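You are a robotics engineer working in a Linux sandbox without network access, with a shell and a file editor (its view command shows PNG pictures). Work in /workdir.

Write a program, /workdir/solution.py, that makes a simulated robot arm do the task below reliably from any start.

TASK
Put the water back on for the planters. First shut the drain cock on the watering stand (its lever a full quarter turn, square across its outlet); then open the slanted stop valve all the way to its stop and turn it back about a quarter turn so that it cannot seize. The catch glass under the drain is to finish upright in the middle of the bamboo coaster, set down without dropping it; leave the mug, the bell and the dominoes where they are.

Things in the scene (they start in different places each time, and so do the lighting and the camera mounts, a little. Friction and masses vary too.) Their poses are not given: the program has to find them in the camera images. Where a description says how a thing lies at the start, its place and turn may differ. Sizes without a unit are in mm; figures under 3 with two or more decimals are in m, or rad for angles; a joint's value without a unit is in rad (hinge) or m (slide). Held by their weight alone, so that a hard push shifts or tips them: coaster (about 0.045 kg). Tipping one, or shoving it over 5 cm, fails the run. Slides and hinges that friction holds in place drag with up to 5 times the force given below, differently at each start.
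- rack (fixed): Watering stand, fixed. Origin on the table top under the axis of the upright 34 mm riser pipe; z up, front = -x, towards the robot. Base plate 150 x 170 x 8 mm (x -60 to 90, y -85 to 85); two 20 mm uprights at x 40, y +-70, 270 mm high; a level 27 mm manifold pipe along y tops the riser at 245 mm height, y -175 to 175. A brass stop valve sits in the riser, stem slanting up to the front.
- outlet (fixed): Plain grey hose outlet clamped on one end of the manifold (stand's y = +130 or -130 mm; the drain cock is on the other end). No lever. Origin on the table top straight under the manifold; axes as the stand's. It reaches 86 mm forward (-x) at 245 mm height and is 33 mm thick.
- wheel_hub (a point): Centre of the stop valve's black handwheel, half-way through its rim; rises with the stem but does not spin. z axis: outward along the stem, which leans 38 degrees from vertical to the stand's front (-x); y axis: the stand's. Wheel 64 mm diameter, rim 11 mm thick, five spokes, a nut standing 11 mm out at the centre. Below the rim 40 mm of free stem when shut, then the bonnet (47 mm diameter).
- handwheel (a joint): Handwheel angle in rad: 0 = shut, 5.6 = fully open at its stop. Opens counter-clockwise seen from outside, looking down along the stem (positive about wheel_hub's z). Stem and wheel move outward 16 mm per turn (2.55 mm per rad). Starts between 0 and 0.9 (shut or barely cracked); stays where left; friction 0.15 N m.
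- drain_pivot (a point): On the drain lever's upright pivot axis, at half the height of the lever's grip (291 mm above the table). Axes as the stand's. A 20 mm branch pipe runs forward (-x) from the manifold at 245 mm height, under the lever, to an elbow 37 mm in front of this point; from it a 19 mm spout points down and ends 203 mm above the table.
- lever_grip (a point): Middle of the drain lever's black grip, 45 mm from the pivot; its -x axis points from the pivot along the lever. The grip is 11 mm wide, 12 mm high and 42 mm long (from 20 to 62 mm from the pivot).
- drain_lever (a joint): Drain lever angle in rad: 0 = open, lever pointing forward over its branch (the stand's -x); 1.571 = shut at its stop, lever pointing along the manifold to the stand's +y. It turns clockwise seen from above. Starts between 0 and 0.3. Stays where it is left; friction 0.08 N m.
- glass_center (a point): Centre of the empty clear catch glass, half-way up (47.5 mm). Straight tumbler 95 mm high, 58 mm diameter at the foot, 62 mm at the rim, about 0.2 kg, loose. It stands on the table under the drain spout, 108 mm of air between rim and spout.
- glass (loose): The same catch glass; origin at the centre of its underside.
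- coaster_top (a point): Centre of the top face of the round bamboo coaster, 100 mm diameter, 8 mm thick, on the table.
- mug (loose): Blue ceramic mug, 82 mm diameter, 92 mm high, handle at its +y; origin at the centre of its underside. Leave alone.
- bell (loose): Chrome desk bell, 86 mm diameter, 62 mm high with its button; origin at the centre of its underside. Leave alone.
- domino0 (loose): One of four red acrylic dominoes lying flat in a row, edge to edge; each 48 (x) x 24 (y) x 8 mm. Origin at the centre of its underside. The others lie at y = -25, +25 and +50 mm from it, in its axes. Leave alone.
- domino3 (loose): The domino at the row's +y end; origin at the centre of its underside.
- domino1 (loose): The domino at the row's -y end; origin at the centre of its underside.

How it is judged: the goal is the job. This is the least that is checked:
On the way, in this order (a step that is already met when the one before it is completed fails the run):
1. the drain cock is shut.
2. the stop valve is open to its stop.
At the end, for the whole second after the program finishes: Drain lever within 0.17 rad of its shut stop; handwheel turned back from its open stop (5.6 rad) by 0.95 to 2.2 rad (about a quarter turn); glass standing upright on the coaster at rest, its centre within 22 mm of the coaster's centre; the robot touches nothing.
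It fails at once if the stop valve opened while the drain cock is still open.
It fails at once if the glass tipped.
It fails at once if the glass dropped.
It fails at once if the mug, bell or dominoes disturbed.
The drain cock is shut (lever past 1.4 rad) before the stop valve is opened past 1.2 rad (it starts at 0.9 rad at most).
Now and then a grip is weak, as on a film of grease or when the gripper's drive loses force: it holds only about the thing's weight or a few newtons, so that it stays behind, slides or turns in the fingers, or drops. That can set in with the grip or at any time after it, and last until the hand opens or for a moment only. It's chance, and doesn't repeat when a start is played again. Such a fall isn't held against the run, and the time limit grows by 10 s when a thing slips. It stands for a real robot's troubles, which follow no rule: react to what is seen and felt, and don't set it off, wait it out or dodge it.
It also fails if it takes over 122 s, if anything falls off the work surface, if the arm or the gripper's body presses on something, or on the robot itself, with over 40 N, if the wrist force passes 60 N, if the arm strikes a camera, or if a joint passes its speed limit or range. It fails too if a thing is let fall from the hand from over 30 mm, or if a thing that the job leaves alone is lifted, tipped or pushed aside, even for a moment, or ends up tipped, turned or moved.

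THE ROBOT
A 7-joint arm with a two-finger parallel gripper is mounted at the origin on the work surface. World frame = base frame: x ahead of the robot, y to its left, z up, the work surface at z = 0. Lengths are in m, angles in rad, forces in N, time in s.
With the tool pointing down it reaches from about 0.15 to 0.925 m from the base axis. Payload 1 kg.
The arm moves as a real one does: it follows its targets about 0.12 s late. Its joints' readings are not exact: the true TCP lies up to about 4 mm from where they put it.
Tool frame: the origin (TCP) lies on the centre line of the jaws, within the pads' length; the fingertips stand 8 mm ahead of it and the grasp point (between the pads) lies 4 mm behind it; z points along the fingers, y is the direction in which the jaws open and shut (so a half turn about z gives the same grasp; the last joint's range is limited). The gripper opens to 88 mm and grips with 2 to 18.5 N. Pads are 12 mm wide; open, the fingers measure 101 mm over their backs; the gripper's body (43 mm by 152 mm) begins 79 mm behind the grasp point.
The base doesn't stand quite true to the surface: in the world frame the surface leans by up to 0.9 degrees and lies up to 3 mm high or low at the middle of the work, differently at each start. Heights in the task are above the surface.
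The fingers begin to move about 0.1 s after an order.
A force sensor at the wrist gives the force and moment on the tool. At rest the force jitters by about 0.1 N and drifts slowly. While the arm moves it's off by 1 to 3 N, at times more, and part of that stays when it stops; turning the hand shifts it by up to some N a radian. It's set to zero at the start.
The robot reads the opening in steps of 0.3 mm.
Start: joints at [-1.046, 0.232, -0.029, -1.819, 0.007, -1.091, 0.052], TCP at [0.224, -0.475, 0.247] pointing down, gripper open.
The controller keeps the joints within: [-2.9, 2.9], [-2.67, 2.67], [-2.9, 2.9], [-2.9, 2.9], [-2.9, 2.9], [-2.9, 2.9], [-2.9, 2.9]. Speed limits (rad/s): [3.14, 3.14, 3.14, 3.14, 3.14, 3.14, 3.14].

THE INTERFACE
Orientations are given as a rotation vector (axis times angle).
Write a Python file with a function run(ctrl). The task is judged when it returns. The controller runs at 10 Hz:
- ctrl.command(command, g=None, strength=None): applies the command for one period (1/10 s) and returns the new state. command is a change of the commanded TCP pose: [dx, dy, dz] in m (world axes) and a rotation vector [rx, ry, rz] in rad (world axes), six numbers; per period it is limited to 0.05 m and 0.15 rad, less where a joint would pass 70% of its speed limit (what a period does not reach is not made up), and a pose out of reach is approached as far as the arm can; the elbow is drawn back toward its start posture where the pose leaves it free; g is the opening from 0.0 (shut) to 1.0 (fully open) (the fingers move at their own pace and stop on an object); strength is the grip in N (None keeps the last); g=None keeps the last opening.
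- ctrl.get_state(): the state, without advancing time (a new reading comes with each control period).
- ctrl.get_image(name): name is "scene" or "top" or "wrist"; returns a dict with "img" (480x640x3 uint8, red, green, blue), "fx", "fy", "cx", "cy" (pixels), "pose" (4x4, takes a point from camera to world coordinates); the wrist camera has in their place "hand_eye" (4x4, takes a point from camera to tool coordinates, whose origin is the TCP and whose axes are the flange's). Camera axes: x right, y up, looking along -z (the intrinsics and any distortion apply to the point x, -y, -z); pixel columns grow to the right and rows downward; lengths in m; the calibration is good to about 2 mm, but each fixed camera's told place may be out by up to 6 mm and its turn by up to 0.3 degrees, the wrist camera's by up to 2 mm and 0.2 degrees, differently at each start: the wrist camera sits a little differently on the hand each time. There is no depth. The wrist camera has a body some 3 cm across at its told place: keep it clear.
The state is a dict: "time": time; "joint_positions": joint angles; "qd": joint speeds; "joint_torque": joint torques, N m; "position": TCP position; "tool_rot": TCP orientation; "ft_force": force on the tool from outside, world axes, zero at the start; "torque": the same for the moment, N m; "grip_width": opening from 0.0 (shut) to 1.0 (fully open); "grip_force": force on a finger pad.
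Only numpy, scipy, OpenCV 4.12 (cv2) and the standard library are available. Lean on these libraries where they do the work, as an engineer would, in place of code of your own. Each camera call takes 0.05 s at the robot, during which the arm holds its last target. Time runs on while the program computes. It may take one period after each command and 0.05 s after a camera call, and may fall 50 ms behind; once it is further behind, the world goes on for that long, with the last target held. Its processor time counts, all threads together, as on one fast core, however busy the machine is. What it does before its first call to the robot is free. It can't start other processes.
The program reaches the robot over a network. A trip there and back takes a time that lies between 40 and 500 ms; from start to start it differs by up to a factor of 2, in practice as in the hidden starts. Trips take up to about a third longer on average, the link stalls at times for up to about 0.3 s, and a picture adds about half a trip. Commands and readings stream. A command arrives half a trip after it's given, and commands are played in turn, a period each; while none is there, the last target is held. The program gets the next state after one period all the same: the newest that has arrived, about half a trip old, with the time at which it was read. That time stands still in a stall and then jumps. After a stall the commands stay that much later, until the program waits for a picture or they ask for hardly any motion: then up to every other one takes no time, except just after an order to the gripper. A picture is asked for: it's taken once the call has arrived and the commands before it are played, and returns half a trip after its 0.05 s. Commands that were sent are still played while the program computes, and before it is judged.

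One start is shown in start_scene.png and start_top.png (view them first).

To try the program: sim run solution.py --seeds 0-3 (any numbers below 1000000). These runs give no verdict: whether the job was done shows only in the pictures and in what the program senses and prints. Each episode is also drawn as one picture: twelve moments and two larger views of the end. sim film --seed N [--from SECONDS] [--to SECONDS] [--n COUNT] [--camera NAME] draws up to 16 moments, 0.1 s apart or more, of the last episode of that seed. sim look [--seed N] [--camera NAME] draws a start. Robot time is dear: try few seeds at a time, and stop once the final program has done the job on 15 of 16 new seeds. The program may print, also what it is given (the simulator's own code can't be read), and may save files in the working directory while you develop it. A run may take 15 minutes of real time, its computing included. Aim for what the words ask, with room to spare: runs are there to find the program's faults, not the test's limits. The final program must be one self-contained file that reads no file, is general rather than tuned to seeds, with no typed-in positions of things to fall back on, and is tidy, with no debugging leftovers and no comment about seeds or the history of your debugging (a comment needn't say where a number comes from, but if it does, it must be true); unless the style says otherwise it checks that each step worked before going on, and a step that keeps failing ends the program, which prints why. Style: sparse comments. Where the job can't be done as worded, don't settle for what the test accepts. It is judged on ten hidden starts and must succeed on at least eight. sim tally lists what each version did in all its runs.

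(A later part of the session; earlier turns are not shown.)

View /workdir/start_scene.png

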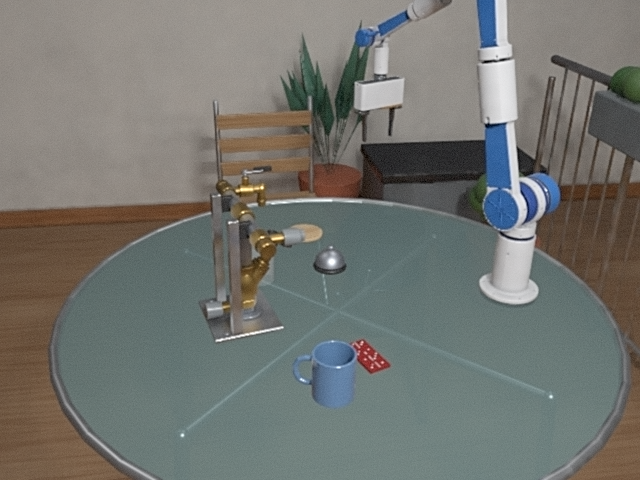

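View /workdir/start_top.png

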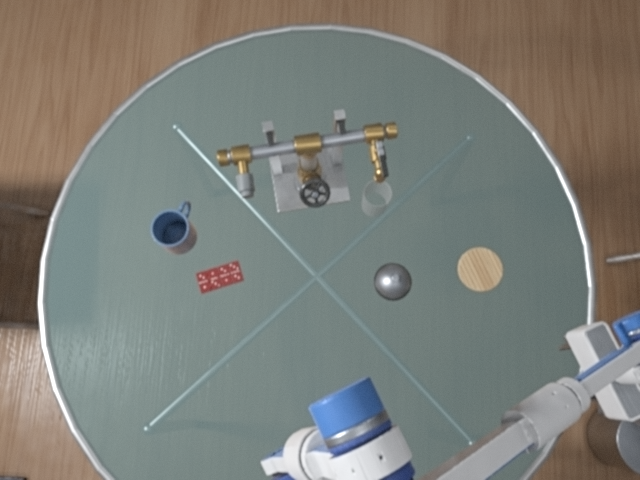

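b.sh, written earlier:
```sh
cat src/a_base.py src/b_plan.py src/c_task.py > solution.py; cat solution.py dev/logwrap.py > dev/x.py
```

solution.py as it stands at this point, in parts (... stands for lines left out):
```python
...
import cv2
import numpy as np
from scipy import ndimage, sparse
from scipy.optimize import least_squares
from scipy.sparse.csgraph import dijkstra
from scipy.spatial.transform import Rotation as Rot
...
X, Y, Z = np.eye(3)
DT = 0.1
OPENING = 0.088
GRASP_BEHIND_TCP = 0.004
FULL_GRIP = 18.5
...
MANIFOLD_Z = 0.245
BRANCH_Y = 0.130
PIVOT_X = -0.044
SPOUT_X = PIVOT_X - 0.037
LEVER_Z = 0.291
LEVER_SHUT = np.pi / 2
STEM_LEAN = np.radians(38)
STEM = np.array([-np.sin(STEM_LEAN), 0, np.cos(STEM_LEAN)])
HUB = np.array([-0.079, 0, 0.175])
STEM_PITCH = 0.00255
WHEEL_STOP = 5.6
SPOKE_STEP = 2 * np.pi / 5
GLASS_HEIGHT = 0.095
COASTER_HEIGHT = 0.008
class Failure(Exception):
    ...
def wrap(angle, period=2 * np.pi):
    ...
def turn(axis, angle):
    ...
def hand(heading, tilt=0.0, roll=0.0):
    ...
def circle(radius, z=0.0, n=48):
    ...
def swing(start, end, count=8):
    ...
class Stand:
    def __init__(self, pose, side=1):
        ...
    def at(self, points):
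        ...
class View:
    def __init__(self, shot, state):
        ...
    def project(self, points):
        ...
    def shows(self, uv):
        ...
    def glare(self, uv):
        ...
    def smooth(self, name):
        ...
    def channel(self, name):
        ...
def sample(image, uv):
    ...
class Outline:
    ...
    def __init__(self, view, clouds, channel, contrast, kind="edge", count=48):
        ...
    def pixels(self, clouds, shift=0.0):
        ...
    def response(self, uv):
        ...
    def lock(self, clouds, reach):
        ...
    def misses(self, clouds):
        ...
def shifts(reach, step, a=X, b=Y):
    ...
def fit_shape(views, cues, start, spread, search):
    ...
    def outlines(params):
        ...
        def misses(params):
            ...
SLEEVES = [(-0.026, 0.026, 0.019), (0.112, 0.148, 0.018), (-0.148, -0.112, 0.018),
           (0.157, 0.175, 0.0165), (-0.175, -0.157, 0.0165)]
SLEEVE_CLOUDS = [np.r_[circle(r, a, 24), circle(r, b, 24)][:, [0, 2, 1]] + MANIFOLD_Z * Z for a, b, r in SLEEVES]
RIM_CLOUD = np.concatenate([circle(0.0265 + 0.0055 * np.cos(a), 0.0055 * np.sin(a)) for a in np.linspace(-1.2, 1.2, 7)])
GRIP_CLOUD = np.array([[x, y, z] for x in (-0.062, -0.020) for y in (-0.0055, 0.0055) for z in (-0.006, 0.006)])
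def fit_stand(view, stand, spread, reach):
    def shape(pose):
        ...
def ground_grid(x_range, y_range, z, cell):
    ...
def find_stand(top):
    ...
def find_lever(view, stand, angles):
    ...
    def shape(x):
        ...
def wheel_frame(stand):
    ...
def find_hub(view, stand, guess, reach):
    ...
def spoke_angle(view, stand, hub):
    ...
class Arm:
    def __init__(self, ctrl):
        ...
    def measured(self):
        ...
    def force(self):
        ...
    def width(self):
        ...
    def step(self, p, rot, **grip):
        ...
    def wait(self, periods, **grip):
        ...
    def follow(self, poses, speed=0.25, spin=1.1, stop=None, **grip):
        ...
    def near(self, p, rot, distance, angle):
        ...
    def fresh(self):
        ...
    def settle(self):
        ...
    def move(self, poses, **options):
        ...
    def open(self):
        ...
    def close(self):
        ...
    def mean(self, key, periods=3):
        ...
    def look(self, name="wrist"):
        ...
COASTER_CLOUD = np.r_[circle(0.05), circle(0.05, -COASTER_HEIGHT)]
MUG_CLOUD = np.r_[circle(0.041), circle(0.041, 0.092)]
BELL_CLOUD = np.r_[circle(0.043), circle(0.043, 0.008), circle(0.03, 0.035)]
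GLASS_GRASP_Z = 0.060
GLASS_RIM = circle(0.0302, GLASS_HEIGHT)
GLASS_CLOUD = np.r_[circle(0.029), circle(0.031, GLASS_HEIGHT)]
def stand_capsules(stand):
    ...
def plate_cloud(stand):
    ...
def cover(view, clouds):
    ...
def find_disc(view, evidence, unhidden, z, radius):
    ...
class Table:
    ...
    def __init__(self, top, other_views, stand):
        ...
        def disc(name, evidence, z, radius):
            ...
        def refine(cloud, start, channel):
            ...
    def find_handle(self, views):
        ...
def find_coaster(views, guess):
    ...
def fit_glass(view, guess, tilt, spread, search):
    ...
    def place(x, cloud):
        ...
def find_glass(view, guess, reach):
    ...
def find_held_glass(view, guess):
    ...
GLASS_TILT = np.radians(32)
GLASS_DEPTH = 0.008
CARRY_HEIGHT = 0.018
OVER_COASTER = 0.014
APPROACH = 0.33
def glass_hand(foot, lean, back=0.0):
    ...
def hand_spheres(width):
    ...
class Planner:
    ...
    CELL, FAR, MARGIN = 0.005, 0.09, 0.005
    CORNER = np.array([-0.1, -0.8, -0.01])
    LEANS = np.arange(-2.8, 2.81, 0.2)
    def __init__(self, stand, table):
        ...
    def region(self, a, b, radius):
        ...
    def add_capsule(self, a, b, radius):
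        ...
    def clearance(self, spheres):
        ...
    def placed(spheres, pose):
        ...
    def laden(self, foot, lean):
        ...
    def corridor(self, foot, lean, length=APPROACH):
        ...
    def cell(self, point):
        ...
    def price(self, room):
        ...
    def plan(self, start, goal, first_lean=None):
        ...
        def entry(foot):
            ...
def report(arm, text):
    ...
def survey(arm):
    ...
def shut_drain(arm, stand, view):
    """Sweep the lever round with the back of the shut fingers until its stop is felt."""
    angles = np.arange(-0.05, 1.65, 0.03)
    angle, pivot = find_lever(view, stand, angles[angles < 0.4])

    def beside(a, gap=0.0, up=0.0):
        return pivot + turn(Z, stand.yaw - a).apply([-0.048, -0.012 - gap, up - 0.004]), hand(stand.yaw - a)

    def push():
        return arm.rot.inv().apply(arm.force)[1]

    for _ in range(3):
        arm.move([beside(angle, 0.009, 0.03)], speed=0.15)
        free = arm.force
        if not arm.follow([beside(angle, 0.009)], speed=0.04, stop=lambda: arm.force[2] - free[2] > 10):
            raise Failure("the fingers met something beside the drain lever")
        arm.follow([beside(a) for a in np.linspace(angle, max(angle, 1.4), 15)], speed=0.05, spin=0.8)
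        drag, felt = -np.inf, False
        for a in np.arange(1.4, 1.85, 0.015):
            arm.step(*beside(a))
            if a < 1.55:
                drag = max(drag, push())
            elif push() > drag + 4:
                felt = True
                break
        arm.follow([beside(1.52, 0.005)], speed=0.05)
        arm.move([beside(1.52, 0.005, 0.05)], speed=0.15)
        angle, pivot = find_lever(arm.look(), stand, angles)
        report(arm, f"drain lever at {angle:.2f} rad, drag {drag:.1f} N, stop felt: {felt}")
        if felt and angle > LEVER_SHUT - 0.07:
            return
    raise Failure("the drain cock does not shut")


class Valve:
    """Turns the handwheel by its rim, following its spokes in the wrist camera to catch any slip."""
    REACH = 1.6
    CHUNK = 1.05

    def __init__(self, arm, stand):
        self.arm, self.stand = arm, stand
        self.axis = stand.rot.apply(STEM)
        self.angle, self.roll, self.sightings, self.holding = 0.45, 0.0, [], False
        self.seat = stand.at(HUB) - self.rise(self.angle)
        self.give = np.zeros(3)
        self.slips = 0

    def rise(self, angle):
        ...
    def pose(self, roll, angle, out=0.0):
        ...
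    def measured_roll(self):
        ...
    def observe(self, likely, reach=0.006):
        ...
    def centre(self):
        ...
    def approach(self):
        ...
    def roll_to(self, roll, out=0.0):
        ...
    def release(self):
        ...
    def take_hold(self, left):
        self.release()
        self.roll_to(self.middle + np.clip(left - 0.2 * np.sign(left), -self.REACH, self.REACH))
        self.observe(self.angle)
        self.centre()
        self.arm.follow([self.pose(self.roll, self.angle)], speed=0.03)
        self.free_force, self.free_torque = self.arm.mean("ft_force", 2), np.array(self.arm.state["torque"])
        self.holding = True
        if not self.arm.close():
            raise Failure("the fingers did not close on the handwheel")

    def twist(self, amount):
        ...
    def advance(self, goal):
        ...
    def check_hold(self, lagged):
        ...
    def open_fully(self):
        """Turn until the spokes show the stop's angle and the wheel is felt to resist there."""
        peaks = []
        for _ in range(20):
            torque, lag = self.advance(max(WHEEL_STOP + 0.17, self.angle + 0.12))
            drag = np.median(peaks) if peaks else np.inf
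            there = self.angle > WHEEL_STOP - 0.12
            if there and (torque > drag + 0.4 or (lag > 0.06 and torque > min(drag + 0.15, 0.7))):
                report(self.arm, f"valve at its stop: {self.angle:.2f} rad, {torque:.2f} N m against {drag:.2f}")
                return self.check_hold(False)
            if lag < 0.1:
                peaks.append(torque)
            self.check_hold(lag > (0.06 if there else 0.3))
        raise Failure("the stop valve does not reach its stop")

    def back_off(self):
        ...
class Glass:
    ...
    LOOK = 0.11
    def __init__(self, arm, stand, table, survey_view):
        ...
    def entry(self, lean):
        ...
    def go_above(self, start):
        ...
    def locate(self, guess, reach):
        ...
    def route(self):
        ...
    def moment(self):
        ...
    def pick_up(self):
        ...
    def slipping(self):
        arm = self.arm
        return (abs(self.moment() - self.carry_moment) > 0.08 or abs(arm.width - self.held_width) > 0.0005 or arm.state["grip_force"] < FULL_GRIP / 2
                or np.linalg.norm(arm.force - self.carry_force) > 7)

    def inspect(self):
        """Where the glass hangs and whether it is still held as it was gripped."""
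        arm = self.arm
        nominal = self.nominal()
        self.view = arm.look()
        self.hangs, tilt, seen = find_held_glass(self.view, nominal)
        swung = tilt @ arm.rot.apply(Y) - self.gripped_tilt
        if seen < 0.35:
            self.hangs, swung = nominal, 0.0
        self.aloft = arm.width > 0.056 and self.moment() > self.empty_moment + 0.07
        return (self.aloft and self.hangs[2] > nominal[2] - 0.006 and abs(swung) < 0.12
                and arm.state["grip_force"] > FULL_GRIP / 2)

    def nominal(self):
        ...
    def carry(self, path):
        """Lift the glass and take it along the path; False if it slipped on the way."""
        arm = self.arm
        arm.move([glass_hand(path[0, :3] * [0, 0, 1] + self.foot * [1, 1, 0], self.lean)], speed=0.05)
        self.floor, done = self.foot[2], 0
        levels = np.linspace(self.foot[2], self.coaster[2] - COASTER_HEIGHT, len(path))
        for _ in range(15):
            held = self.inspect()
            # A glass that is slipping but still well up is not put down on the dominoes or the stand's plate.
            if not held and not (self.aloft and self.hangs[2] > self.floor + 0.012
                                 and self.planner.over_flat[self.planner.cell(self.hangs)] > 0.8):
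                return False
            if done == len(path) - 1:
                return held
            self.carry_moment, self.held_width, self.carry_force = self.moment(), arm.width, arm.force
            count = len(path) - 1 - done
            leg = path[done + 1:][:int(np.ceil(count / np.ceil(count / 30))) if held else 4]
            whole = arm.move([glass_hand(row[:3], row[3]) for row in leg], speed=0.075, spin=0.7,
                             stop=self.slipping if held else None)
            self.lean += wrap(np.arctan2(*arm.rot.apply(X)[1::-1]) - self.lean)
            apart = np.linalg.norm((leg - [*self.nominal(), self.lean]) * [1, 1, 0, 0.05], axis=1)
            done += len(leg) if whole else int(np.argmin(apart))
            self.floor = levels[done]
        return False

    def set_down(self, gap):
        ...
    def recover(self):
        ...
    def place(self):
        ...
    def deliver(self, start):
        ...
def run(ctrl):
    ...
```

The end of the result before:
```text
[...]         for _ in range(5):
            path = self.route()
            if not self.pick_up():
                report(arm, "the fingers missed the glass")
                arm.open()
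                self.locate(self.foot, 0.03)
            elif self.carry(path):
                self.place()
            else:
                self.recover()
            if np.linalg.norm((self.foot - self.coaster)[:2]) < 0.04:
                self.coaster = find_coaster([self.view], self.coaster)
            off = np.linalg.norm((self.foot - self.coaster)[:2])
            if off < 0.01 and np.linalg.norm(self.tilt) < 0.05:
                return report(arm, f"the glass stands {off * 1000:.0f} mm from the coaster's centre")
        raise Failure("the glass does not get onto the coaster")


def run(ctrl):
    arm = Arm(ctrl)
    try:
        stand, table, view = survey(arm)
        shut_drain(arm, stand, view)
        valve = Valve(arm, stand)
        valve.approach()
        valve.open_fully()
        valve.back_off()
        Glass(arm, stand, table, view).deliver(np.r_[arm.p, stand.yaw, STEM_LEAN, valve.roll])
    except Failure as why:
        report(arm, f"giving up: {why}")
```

```bash
cd /workdir; python3 - <<'E'
s=open('src/c_task.py').read()
s=s.replace("    CHUNK = 1.05\n","    CHUNK = 0.82  # well under the step between spokes, so that none is miscounted\n")
s=s.replace('''            raise Failure("the fingers did not close on the handwheel")
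''','''            self.check_hold(True)
            self.take_hold(left)
''')
s=s.replace('''            there = self.angle > WHEEL_STOP - 0.12
''','''            from_stop = wrap(self.angle - WHEEL_STOP, SPOKE_STEP)
            if torque > 0.95 and lag > 0.1 and abs(from_stop) < 0.12:  # more than friction can hold
                self.angle = WHEEL_STOP + from_stop
            there = self.angle > WHEEL_STOP - 0.12
''')
s=s.replace('''        return (abs(self.moment() - self.carry_moment) > 0.08 or abs(arm.width - self.held_width) > 0.0005 or arm.state["grip_force"] < FULL_GRIP / 2
                or np.linalg''','''        return (abs(self.moment() - self.carry_moment) > 0.08 or abs(arm.width - self.held_width) > 0.0005
                or arm.state["grip_force"] < FULL_GRIP / 2 or np.linalg''')
s=s.replace("glass_hand(path[0, :3] * [0, 0, 1] + self.foot * [1, 1, 0], self.lean)","glass_hand(np.r_[self.foot[:2], path[0, 2]], self.lean)")
s=s.replace('''        """Where the glass hangs and whether it is still held as it was gripped."""''','''        """Note where the glass hangs; True if it is still held as it was gripped."""''')
s=s.replace('''        self.slips = 0

    def rise''','''        self.slips = 0

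    def rise''').replace('''        self.angle, self.roll, self.sightings, self.holding = 0.45, 0.0, [], False
''','''        self.angle = 0.45  # the middle of the range it starts in, until the first look
        self.roll, self.sightings, self.holding = 0.0, [], False
''')
open('src/c_task.py','w').write(s)
E
sh dev/b.sh; python3 -m pyflakes solution.py 2>&1 | head; awk 'length>125' solution.py | wc -l; wc -l solution.py; sim run solution.py --seeds 100-103
```

```text
1
1049 solution.py
seed 100: ran (69.08 s, 0.9 s of it while the program computed)
  peaks (forces smoothed over 0.04 s; joint_speed as a share of its limit): {'wrist_N': 16.68, 'joint_speed': 0.62}
  printed:
      4.9 s  stand at [ 0.575  0.13  -0.   ], yaw -0.06; coaster at [0.466 0.384 0.008]
     13.7 s  drain lever at 1.59 rad, drag 5.7 N, stop felt: True
     39.3 s  valve at its stop: 5.63 rad, 1.28 N m against 0.19
     45.4 s  valve turned back to 4.05 rad
     67.7 s  the glass stands 2 mm from the coaster's centre
seed 101: ran (70.06 s, 1.82 s of it while the program computed)
  peaks (forces smoothed over 0.04 s; joint_speed as a share of its limit): {'wrist_N': 22.27, 'joint_speed': 0.66}
  printed:
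      4.7 s  stand at [0.589 0.019 0.   ], yaw -0.26; coaster at [0.363 0.26  0.008]
     13.5 s  drain lever at 1.57 rad, drag 3.3 N, stop felt: True
     39.2 s  valve at its stop: 5.57 rad, 1.07 N m against 0.22
     45.2 s  valve turned back to 4.04 rad
     68.6 s  the glass stands 1 mm from the coaster's centre
seed 102: ran (25.36 s, 0.47 s of it while the program computed)
  peaks (forces smoothed over 0.04 s; joint_speed as a share of its limit): {'wrist_N': 17.83, 'joint_speed': 0.67}
  printed:
      4.5 s  stand at [ 0.596  0.048 -0.002], yaw 0.03; coaster at [ 0.423 -0.306  0.005]
     12.8 s  drain lever at 1.56 rad, drag 4.9 N, stop felt: True
     23.8 s  giving up: the arm cannot reach a pose
seed 103: ran (92.51 s, 1.22 s of it while the program computed)
  peaks (forces smoothed over 0.04 s; joint_speed as a share of its limit): {'wrist_N': 23.1, 'joint_speed': 0.62}
  printed:
      3.9 s  stand at [ 0.557 -0.16  -0.001], yaw 0.27; coaster at [0.536 0.255 0.008]
     14.5 s  drain lever at 1.57 rad, drag 8.4 N, stop felt: True
     41.7 s  valve at its stop: 5.61 rad, 1.13 N m against 0.21
     48.3 s  valve turned back to 4.05 rad
     91.0 s  the glass stands 2 mm from the coaster's centre
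seed 100 drawn, picture: /workdir/pics/film_14_100.png
seed 101 drawn, picture: /workdir/pics/film_14_101.png
seed 102 drawn, picture: /workdir/pics/film_14_102.png
seed 103 drawn, picture: /workdir/pics/film_14_103.png
4 run
```

```bash
cd /workdir; sim run dev/x.py --seeds 102-103 | tee /tmp/o; cat > dev/tl.py <<'E'
import pickle,numpy as np,sys
from scipy.spatial.transform import Rotation as Rot
np.set_printoptions(precision=2,suppress=True,linewidth=170)
log,ims=pickle.load(open(sys.argv[1],'rb'))
s=''
for k,(c,g,st) in enumerate(log):
    for i in ims:
        if i[3]==k:s+='[%.0f]'%i[2]['time']
    s+='M' if np.abs(c).max()>1e-5 else 'g' if g else '.'
print(s)
if len(sys.argv)>2:
  p=np.array(ims[0][2]['position']);R=Rot.from_rotvec(ims[0][2]['tool_rot'])
  for k,(c,g,s) in enumerate(log):
    p=p+c[:3];R=Rot.from_rotvec(c[3:])*R
    if float(sys.argv[2])<s['time']<float(sys.argv[3]): print(round(s['time'],2),'M' if np.abs(c).max()>1e-5 else '.',(s['position']-p)*1e3,(R.inv()*Rot.from_rotvec(s['tool_rot'])).as_rotvec()*100,s['joint_positions'])
E
F=($(grep -o 'data/r.*pkl' /tmp/o)); python3 dev/tl.py ${F[0]} 14 25; python3 dev/tl.py ${F[1]}
```

```text
seed 102: ran (25.57 s, 0.37 s of it while the program computed)
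  peaks (forces smoothed over 0.04 s; joint_speed as a share of its limit): {'wrist_N': 19.48, 'joint_speed': 0.65}
  printed:
      4.5 s  stand at [ 0.596  0.048 -0.002], yaw 0.03; coaster at [ 0.423 -0.306  0.005]
     13.1 s  drain lever at 1.56 rad, drag 5.8 N, stop felt: True
     24.0 s  giving up: the arm cannot reach a pose
    data/r64816.pkl
seed 103: ran (92.07 s, 0.88 s of it while the program computed)
  peaks (forces smoothed over 0.04 s; joint_speed as a share of its limit): {'wrist_N': 23.06, 'joint_speed': 0.61}
  printed:
      3.9 s  stand at [ 0.557 -0.16  -0.001], yaw 0.27; coaster at [0.536 0.255 0.008]
     14.2 s  drain lever at 1.57 rad, drag 8.8 N, stop felt: True
     41.6 s  valve at its stop: 5.61 rad, 1.11 N m against 0.21
     48.3 s  valve turned back to 4.06 rad
     90.6 s  the glass stands 2 mm from the coaster's centre
    data/r51927.pkl
seed 102 drawn, picture: /workdir/pics/film_16_102.png
seed 103 drawn, picture: /workdir/pics/film_16_103.png
2 run
[0][1]MMMMMMMMMMMMMMMMMMMMMMMMM......[5]MMMMMMM.....MMMMMMMMMMMMMMMMMMMMMMMMMMMMMMMM.MMMMMMMMMMMMMMMMMMMMMMMMMM.......[13]MMMMMMMMMMMMMMMMMMMMMM........[16]MMMMMMMMMM......MMMMMMM...........MMM...........MM..........MM...........MM
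14.05 M [23.68 48.02 -0.83] [-5.72 -6.16 38.67] [ 0.42  0.11  0.   -1.76 -0.09 -1.2   1.4 ]
14.14 M [24.21 49.06 -0.83] [-5.84 -6.27 39.51] [ 0.41  0.08 -0.   -1.79 -0.11 -1.18  1.3 ]
14.25 M [23.73 47.99 -0.75] [-5.71 -6.12 38.66] [ 0.41  0.05 -0.01 -1.82 -0.12 -1.15  1.18]
14.3 M [26.82 54.09 -1.01] [-6.48 -6.92 43.77] [ 0.41  0.04 -0.02 -1.84 -0.12 -1.14  1.13]
14.44 M [24.29 48.96 -0.72] [-5.85 -6.22 39.5 ] [ 0.4  -0.   -0.03 -1.88 -0.13 -1.1   0.96]
14.54 M [24.31 48.94 -0.69] [-5.85 -6.21 39.5 ] [ 0.39 -0.03 -0.05 -1.91 -0.13 -1.08  0.84]
14.61 M [23.03 49.78  4.84] [-6.39 -7.98 40.3 ] [ 0.39 -0.05 -0.06 -1.93 -0.13 -1.06  0.76]
14.74 M [ 7.16 33.18 28.12] [ -5.16 -12.71  26.54] [ 0.38 -0.08 -0.08 -1.96 -0.12 -1.03  0.59]
14.85 M [-7.17 19.66 51.23] [ -3.55 -17.89  15.45] [ 0.38 -0.11 -0.11 -1.99 -0.11 -1.01  0.44]
14.93 M [-18.61   9.84  73.21] [ -2.02 -22.94   7.81] [ 0.38 -0.13 -0.13 -2.   -0.11 -0.98  0.34]
15.03 M [-25.31   1.79  88.55] [ -0.54 -25.53   2.37] [ 0.38 -0.15 -0.15 -2.04 -0.11 -0.91  0.27]
15.15 M [-24.26  -1.47  80.56] [ -0.24 -23.14   0.62] [ 0.37 -0.15 -0.15 -2.12 -0.14 -0.77  0.28]
15.25 M [-19.7   -2.35  66.1 ] [ -0.37 -18.65   0.35] [ 0.36 -0.14 -0.14 -2.19 -0.18 -0.63  0.32]
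15.34 . [-12.18  -3.01  45.88] [ -0.73 -12.2    0.31] [ 0.34 -0.13 -0.12 -2.25 -0.25 -0.49  0.38]
15.43 . [-6.89 -3.74 28.22] [-1.07 -7.13  0.24] [ 0.31 -0.11 -0.09 -2.31 -0.34 -0.38  0.47]
15.54 . [-2.14 -3.36 10.51] [-1.   -2.22  0.06] [ 0.25 -0.09 -0.04 -2.38 -0.5  -0.25  0.62]
15.62 . [-1.24 -2.12  3.46] [-0.58 -0.74 -0.1 ] [ 0.22 -0.08 -0.01 -2.4  -0.58 -0.2   0.7 ]
15.72 . [-0.14 -1.37  2.01] [-0.24  0.06  0.  ] [ 0.2  -0.08  0.   -2.41 -0.61 -0.19  0.73]
15.84 . [ 0.78 -0.86  2.31] [-0.08  0.41  0.06] [ 0.2  -0.08  0.01 -2.41 -0.62 -0.18  0.74]
15.95 . [ 0.65 -0.52  1.73] [-0.02  0.35  0.01] [ 0.19 -0.08  0.01 -2.41 -0.62 -0.18  0.74]
16.03 . [ 0.5  -0.38  1.27] [-0.01  0.28 -0.  ] [ 0.19 -0.08  0.01 -2.41 -0.62 -0.18  0.74]
16.59 M [-1.95 -0.35  2.56] [-0.02  0.08 -2.56] [ 0.18 -0.08  0.02 -2.41 -0.61 -0.18  0.74]
16.69 M [-6.24  0.01  7.27] [-0.02  0.08 -7.68] [ 0.18 -0.08  0.02 -2.41 -0.61 -0.18  0.74]
16.77 M [-12.65   0.54  14.36] [ -0.01   0.08 -15.36] [ 0.18 -0.08  0.02 -2.41 -0.61 -0.18  0.74]
16.88 M [-16.79   0.94  19.78] [  0.04   0.25 -22.7 ] [ 0.17 -0.07  0.03 -2.42 -0.62 -0.17  0.76]
16.98 M [-13.89   0.83  17.1 ] [  0.07   0.34 -31.79] [ 0.15 -0.07  0.05 -2.42 -0.65 -0.16  0.82]
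17.09 M [-8.39  0.35 11.46] [  0.04   0.41 -37.88] [ 0.11 -0.05  0.08 -2.42 -0.72 -0.14  0.95]
17.18 M [-3.39 -0.14  5.51] [  0.     0.34 -43.42] [ 0.07 -0.03  0.1  -2.43 -0.81 -0.12  1.1 ]
17.29 M [-0.74 -0.71  0.8 ] [ -0.11   0.06 -45.41] [ 0.05 -0.02  0.12 -2.43 -0.88 -0.11  1.26]
17.38 M [-0.08 -0.85  0.35] [ -0.06   0.1  -43.  ] [ 0.05 -0.02  0.12 -2.43 -0.89 -0.1   1.38]
17.48 M [ 0.12 -0.68  0.49] [  0.     0.14 -34.93] [ 0.05 -0.02  0.12 -2.43 -0.89 -0.1   1.51]
17.58 . [ 0.15 -0.65  0.51] [  0.01   0.15 -22.56] [ 0.05 -0.02  0.12 -2.43 -0.9  -0.1   1.64]
17.69 . [ 0.08 -0.04  0.45] [  0.07   0.08 -11.18] [ 0.05 -0.02  0.12 -2.43 -0.9  -0.1   1.75]
17.79 . [-0.13  0.01  0.19] [ 0.04  0.04 -4.22] [ 0.05 -0.01  0.11 -2.43 -0.9  -0.1   1.82]
17.87 . [-0.35 -0.05 -0.02] [ 0.    0.01 -1.62] [ 0.06 -0.01  0.11 -2.43 -0.9  -0.1   1.85]
17.99 . [-0.72 -0.41 -0.39] [-0.08 -0.01 -0.29] [ 0.06 -0.01  0.1  -2.43 -0.9  -0.1   1.86]
18.09 . [-0.41 -0.47 -0.13] [-0.05  0.03 -0.07] [ 0.07 -0.01  0.1  -2.43 -0.9  -0.1   1.86]
18.18 M [-2.02 -0.51  2.44] [-0.03  0.06 -0.02] [ 0.08 -0.01  0.09 -2.43 -0.9  -0.1   1.86]
18.28 M [-5.56 -0.57  7.3 ] [-0.01  0.08 -0.02] [ 0.08 -0.01  0.08 -2.43 -0.9  -0.1   1.86]
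18.39 M [-11.01  -0.75  14.47] [-0.01  0.09 -0.01] [ 0.09 -0.01  0.08 -2.43 -0.9  -0.1   1.86]
18.48 M [-15.81  -1.03  21.16] [-0.02  0.18 -0.02] [ 0.09 -0.01  0.07 -2.43 -0.92 -0.1   1.88]
18.59 M [-17.99  -0.89  26.34] [ 0.18  0.35 -0.03] [ 0.09  0.    0.06 -2.43 -1.02 -0.09  1.97]
18.68 M [-17.98  -1.01  27.71] [ 0.26  0.5  -0.04] [ 0.1   0.02  0.04 -2.43 -1.16 -0.08  2.11]
18.79 M [-16.15  -1.72  25.22] [0.14 0.58 0.  ] [ 0.11  0.04  0.01 -2.43 -1.38 -0.06  2.31]
18.88 . [-12.67  -1.81  22.14] [0.07 0.63 0.07] [ 0.09  0.05  0.   -2.42 -1.57 -0.04  2.48]
18.96 . [-9.74 -1.94 19.71] [-0.06  0.7   0.12] [ 0.05  0.06  0.03 -2.42 -1.73 -0.04  2.63]
19.07 . [-4.47 -1.21 16.07] [-0.04  0.62  0.17] [-0.09  0.06  0.16 -2.43 -1.93 -0.04  2.81]
19.19 . [-2.96  1.47 12.41] [ 0.04  0.06 -0.13] [-0.24  0.06  0.32 -2.44 -1.99 -0.04  2.88]
19.27 . [-2.57 -0.03 12.12] [-0.05  0.23  0.07] [-0.28  0.05  0.35 -2.45 -2.   -0.05  2.89]
19.38 . [-2.61 -1.14 12.21] [-0.12  0.41  0.18] [-0.3   0.05  0.37 -2.45 -2.   -0.05  2.89]
19.49 . [-3.03 -0.58 12.29] [-0.08  0.4   0.1 ] [-0.3   0.05  0.38 -2.45 -2.   -0.05  2.89]
19.59 . [-3.27 -0.17 12.37] [-0.05  0.38  0.02] [-0.31  0.05  0.39 -2.45 -2.   -0.05  2.89]
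19.68 . [-3.37 -0.11 12.42] [-0.04  0.39 -0.01] [-0.32  0.05  0.39 -2.45 -2.   -0.05  2.88]
19.77 . [-3.43 -0.19 12.44] [-0.05  0.41 -0.01] [-0.32  0.05  0.4  -2.45 -2.   -0.05  2.88]
19.89 . [-3.47 -0.37 12.44] [-0.07  0.43  0.01] [-0.33  0.05  0.41 -2.46 -1.99 -0.05  2.88]
19.99 M [-4.35 -0.57 15.54] [-0.09  0.54  0.03] [-0.33  0.05  0.41 -2.46 -1.99 -0.05  2.88]
20.09 M [-6.09 -0.82 21.75] [-0.13  0.76  0.04] [-0.33  0.05  0.41 -2.46 -1.99 -0.05  2.88]
20.19 M [-6.97 -0.93 24.85] [-0.15  0.87  0.05] [-0.34  0.04  0.42 -2.46 -1.99 -0.05  2.88]
20.27 . [-6.73 -1.34 24.6 ] [-0.2   0.93  0.11] [-0.35  0.04  0.43 -2.46 -1.99 -0.05  2.88]
20.27 . [-6.73 -1.34 24.6 ] [-0.2   0.93  0.11] [-0.35  0.04  0.43 -2.46 -1.99 -0.05  2.88]
20.48 . [-3.61  1.22 19.27] [-0.4   0.54 -0.3 ] [-0.53  0.05  0.64 -2.48 -1.99 -0.08  2.9 ]
20.57 . [-2.69  1.53 17.2 ] [-0.51  0.35 -0.35] [-0.58  0.05  0.7  -2.48 -1.99 -0.09  2.9 ]
20.69 . [-2.27  0.05 16.55] [-0.67  0.47 -0.09] [-0.6   0.05  0.72 -2.48 -1.99 -0.09  2.9 ]
20.77 . [-2.24 -0.21 16.34] [-0.71  0.47 -0.01] [-0.61  0.05  0.73 -2.48 -1.99 -0.09  2.9 ]
20.87 . [-2.26  0.07 16.11] [-0.71  0.4  -0.01] [-0.61  0.05  0.73 -2.48 -1.99 -0.09  2.9 ]
20.98 . [-2.32  0.34 15.85] [-0.71  0.33 -0.02] [-0.61  0.05  0.73 -2.48 -1.99 -0.09  2.9 ]
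21.04 . [-2.32  0.45 15.78] [-0.71  0.3  -0.02] [-0.61  0.05  0.73 -2.48 -1.99 -0.09  2.9 ]
21.18 . [-2.35  0.6  15.66] [-0.71  0.26 -0.03] [-0.61  0.05  0.73 -2.48 -1.99 -0.09  2.9 ]
21.28 . [-2.36  0.67 15.63] [-0.7   0.25 -0.04] [-0.61  0.05  0.73 -2.48 -1.99 -0.09  2.9 ]
21.37 M [-1.81  1.22 17.21] [-1.02  0.15 -0.06] [-0.61  0.05  0.73 -2.48 -1.99 -0.09  2.9 ]
21.45 M [-1.25  1.76 18.8 ] [-1.34  0.06 -0.09] [-0.61  0.05  0.73 -2.48 -1.99 -0.09  2.9 ]
21.59 . [-1.26  1.77 18.79] [-1.34  0.06 -0.09] [-0.61  0.05  0.73 -2.48 -1.99 -0.09  2.9 ]
21.66 . [-1.13  1.11 18.41] [-1.41  0.07  0.1 ] [-0.62  0.05  0.74 -2.49 -1.99 -0.09  2.9 ]
21.78 . [-1.13  2.21 17.45] [-1.32 -0.19  0.02] [-0.71  0.05  0.84 -2.49 -1.97 -0.1   2.9 ]
21.87 . [-1.1   2.9  17.15] [-1.24 -0.31 -0.14] [-0.75  0.04  0.9  -2.5  -1.97 -0.1   2.9 ]
21.99 . [-0.91  1.45 17.25] [-1.34 -0.12  0.05] [-0.77  0.04  0.92 -2.5  -1.97 -0.1   2.9 ]
22.09 . [-0.83  1.07 17.55] [-1.35 -0.01  0.09] [-0.78  0.04  0.92 -2.5  -1.97 -0.1   2.9 ]
22.14 . [-0.83  1.2  17.67] [-1.34  0.01  0.05] [-0.78  0.04  0.92 -2.5  -1.97 -0.1   2.9 ]
22.29 . [-0.82  1.51 17.9 ] [-1.3   0.04 -0.03] [-0.78  0.04  0.92 -2.5  -1.97 -0.1   2.9 ]
22.35 . [-0.84  1.59 17.93] [-1.29  0.04 -0.05] [-0.78  0.04  0.92 -2.5  -1.97 -0.1   2.9 ]
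22.49 . [-0.84  1.71 17.99] [-1.28  0.04 -0.08] [-0.78  0.04  0.92 -2.5  -1.97 -0.1   2.9 ]
22.57 M [-0.07  2.2  19.19] [-1.57 -0.05 -0.1 ] [-0.78  0.04  0.92 -2.5  -1.97 -0.1   2.9 ]
22.69 M [ 0.7   2.57 20.37] [-1.87 -0.14 -0.11] [-0.78  0.04  0.92 -2.5  -1.97 -0.1   2.9 ]
22.79 . [ 0.7   2.51 20.38] [-1.87 -0.13 -0.1 ] [-0.78  0.04  0.92 -2.5  -1.97 -0.1   2.9 ]
22.87 . [ 0.78  2.1  20.4 ] [-1.9  -0.07 -0.01] [-0.78  0.04  0.93 -2.5  -1.96 -0.11  2.9 ]
22.97 . [ 0.83  2.47 20.26] [-1.86 -0.11 -0.07] [-0.82  0.04  0.97 -2.51 -1.96 -0.11  2.9 ]
23.08 . [ 0.89  3.03 20.03] [-1.8  -0.18 -0.21] [-0.86  0.03  1.03 -2.51 -1.95 -0.11  2.9 ]
23.18 . [ 0.98  2.35 20.  ] [-1.86 -0.11 -0.11] [-0.87  0.03  1.04 -2.51 -1.95 -0.11  2.9 ]
23.26 . [ 1.03  1.9  20.01] [-1.89 -0.06 -0.03] [-0.87  0.03  1.04 -2.51 -1.95 -0.11  2.9 ]
23.38 . [ 1.02  2.06 20.  ] [-1.88 -0.07 -0.05] [-0.87  0.03  1.04 -2.51 -1.95 -0.11  2.9 ]
23.44 . [ 1.01  2.15 19.99] [-1.87 -0.08 -0.06] [-0.87  0.03  1.04 -2.51 -1.95 -0.11  2.9 ]
23.58 . [ 1.    2.3  19.98] [-1.86 -0.1  -0.09] [-0.87  0.03  1.04 -2.51 -1.95 -0.11  2.9 ]
23.69 . [ 0.99  2.36 19.98] [-1.86 -0.11 -0.1 ] [-0.87  0.03  1.04 -2.51 -1.95 -0.11  2.9 ]
23.79 . [ 0.98  2.4  19.98] [-1.85 -0.11 -0.1 ] [-0.87  0.03  1.04 -2.51 -1.95 -0.11  2.9 ]
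23.88 M [ 1.9   2.76 20.98] [-2.14 -0.19 -0.11] [-0.87  0.03  1.04 -2.51 -1.95 -0.11  2.9 ]
23.99 M [ 2.81  3.11 21.97] [-2.43 -0.27 -0.13] [-0.87  0.03  1.04 -2.51 -1.95 -0.11  2.9 ]
[0][1]MMMMMMMMMMMMMMMMMMM......[4]MMMMMMMMM......MMMMMMMMMMMMMMMMMMMMMMMMMMMMMMM.MMMMMMMMMMMMMMMMMMMMMMMMMMMMMMMMMMMMMMMMMM.......[14]MMMMMMMMMMMMMMMMMMMMMM.........[18]MMMMMMMMMMMMMMMMMMMMMMMMMMM.......MMMMMMM.......[23]MM.ggggg....MMMMMMMMMMM...[26]MMMMMMMMMMMMMM[28]MMMMMMMMMMM...[30]MMMMMMMMMMMMMM[32]g.....MMMMMMMMMMMMMMMMMMMMMMMMMM......[36]MM.ggggg....MMMMMMMMMMMMM..[40]MMMMMMMMMMMMMMM[42]MMMMMMMMMMMMMM[44]MMMMMMMMMMMMMM[46]g.....MMMMMMMMM.......[48]MMMMMMMMMMMMMMMMMMMM........MMMMMMMMMMMMMM.......[54]MMMMMM......MMMMMMMMMMMM.....ggggg....MMMMMM.....[60]MMMMMMMMMMMMMMMMMMMMMMMMMMMMMMMMMMMMMMM.....[65]MMMMMMMMMMMMMMMMMMMMMMMMMMMMMMMMMMMMMMMMM.......[70]MMMMMMMMMMMMMMMMMMMMMMMMMMMMMMMMMMMMM......[75]MMMMMMMMMMMMMMMMMMMMMMMMMMMMMMMMMMMMMMM.....[80]MMMMMMMMMMMMMMMMMMMMMMMMMMMMMMMMMM.......[85]MMM.......MMMMMMMMMMMMMMMMMMMMMMM..g.....MMMMMMMM......
```

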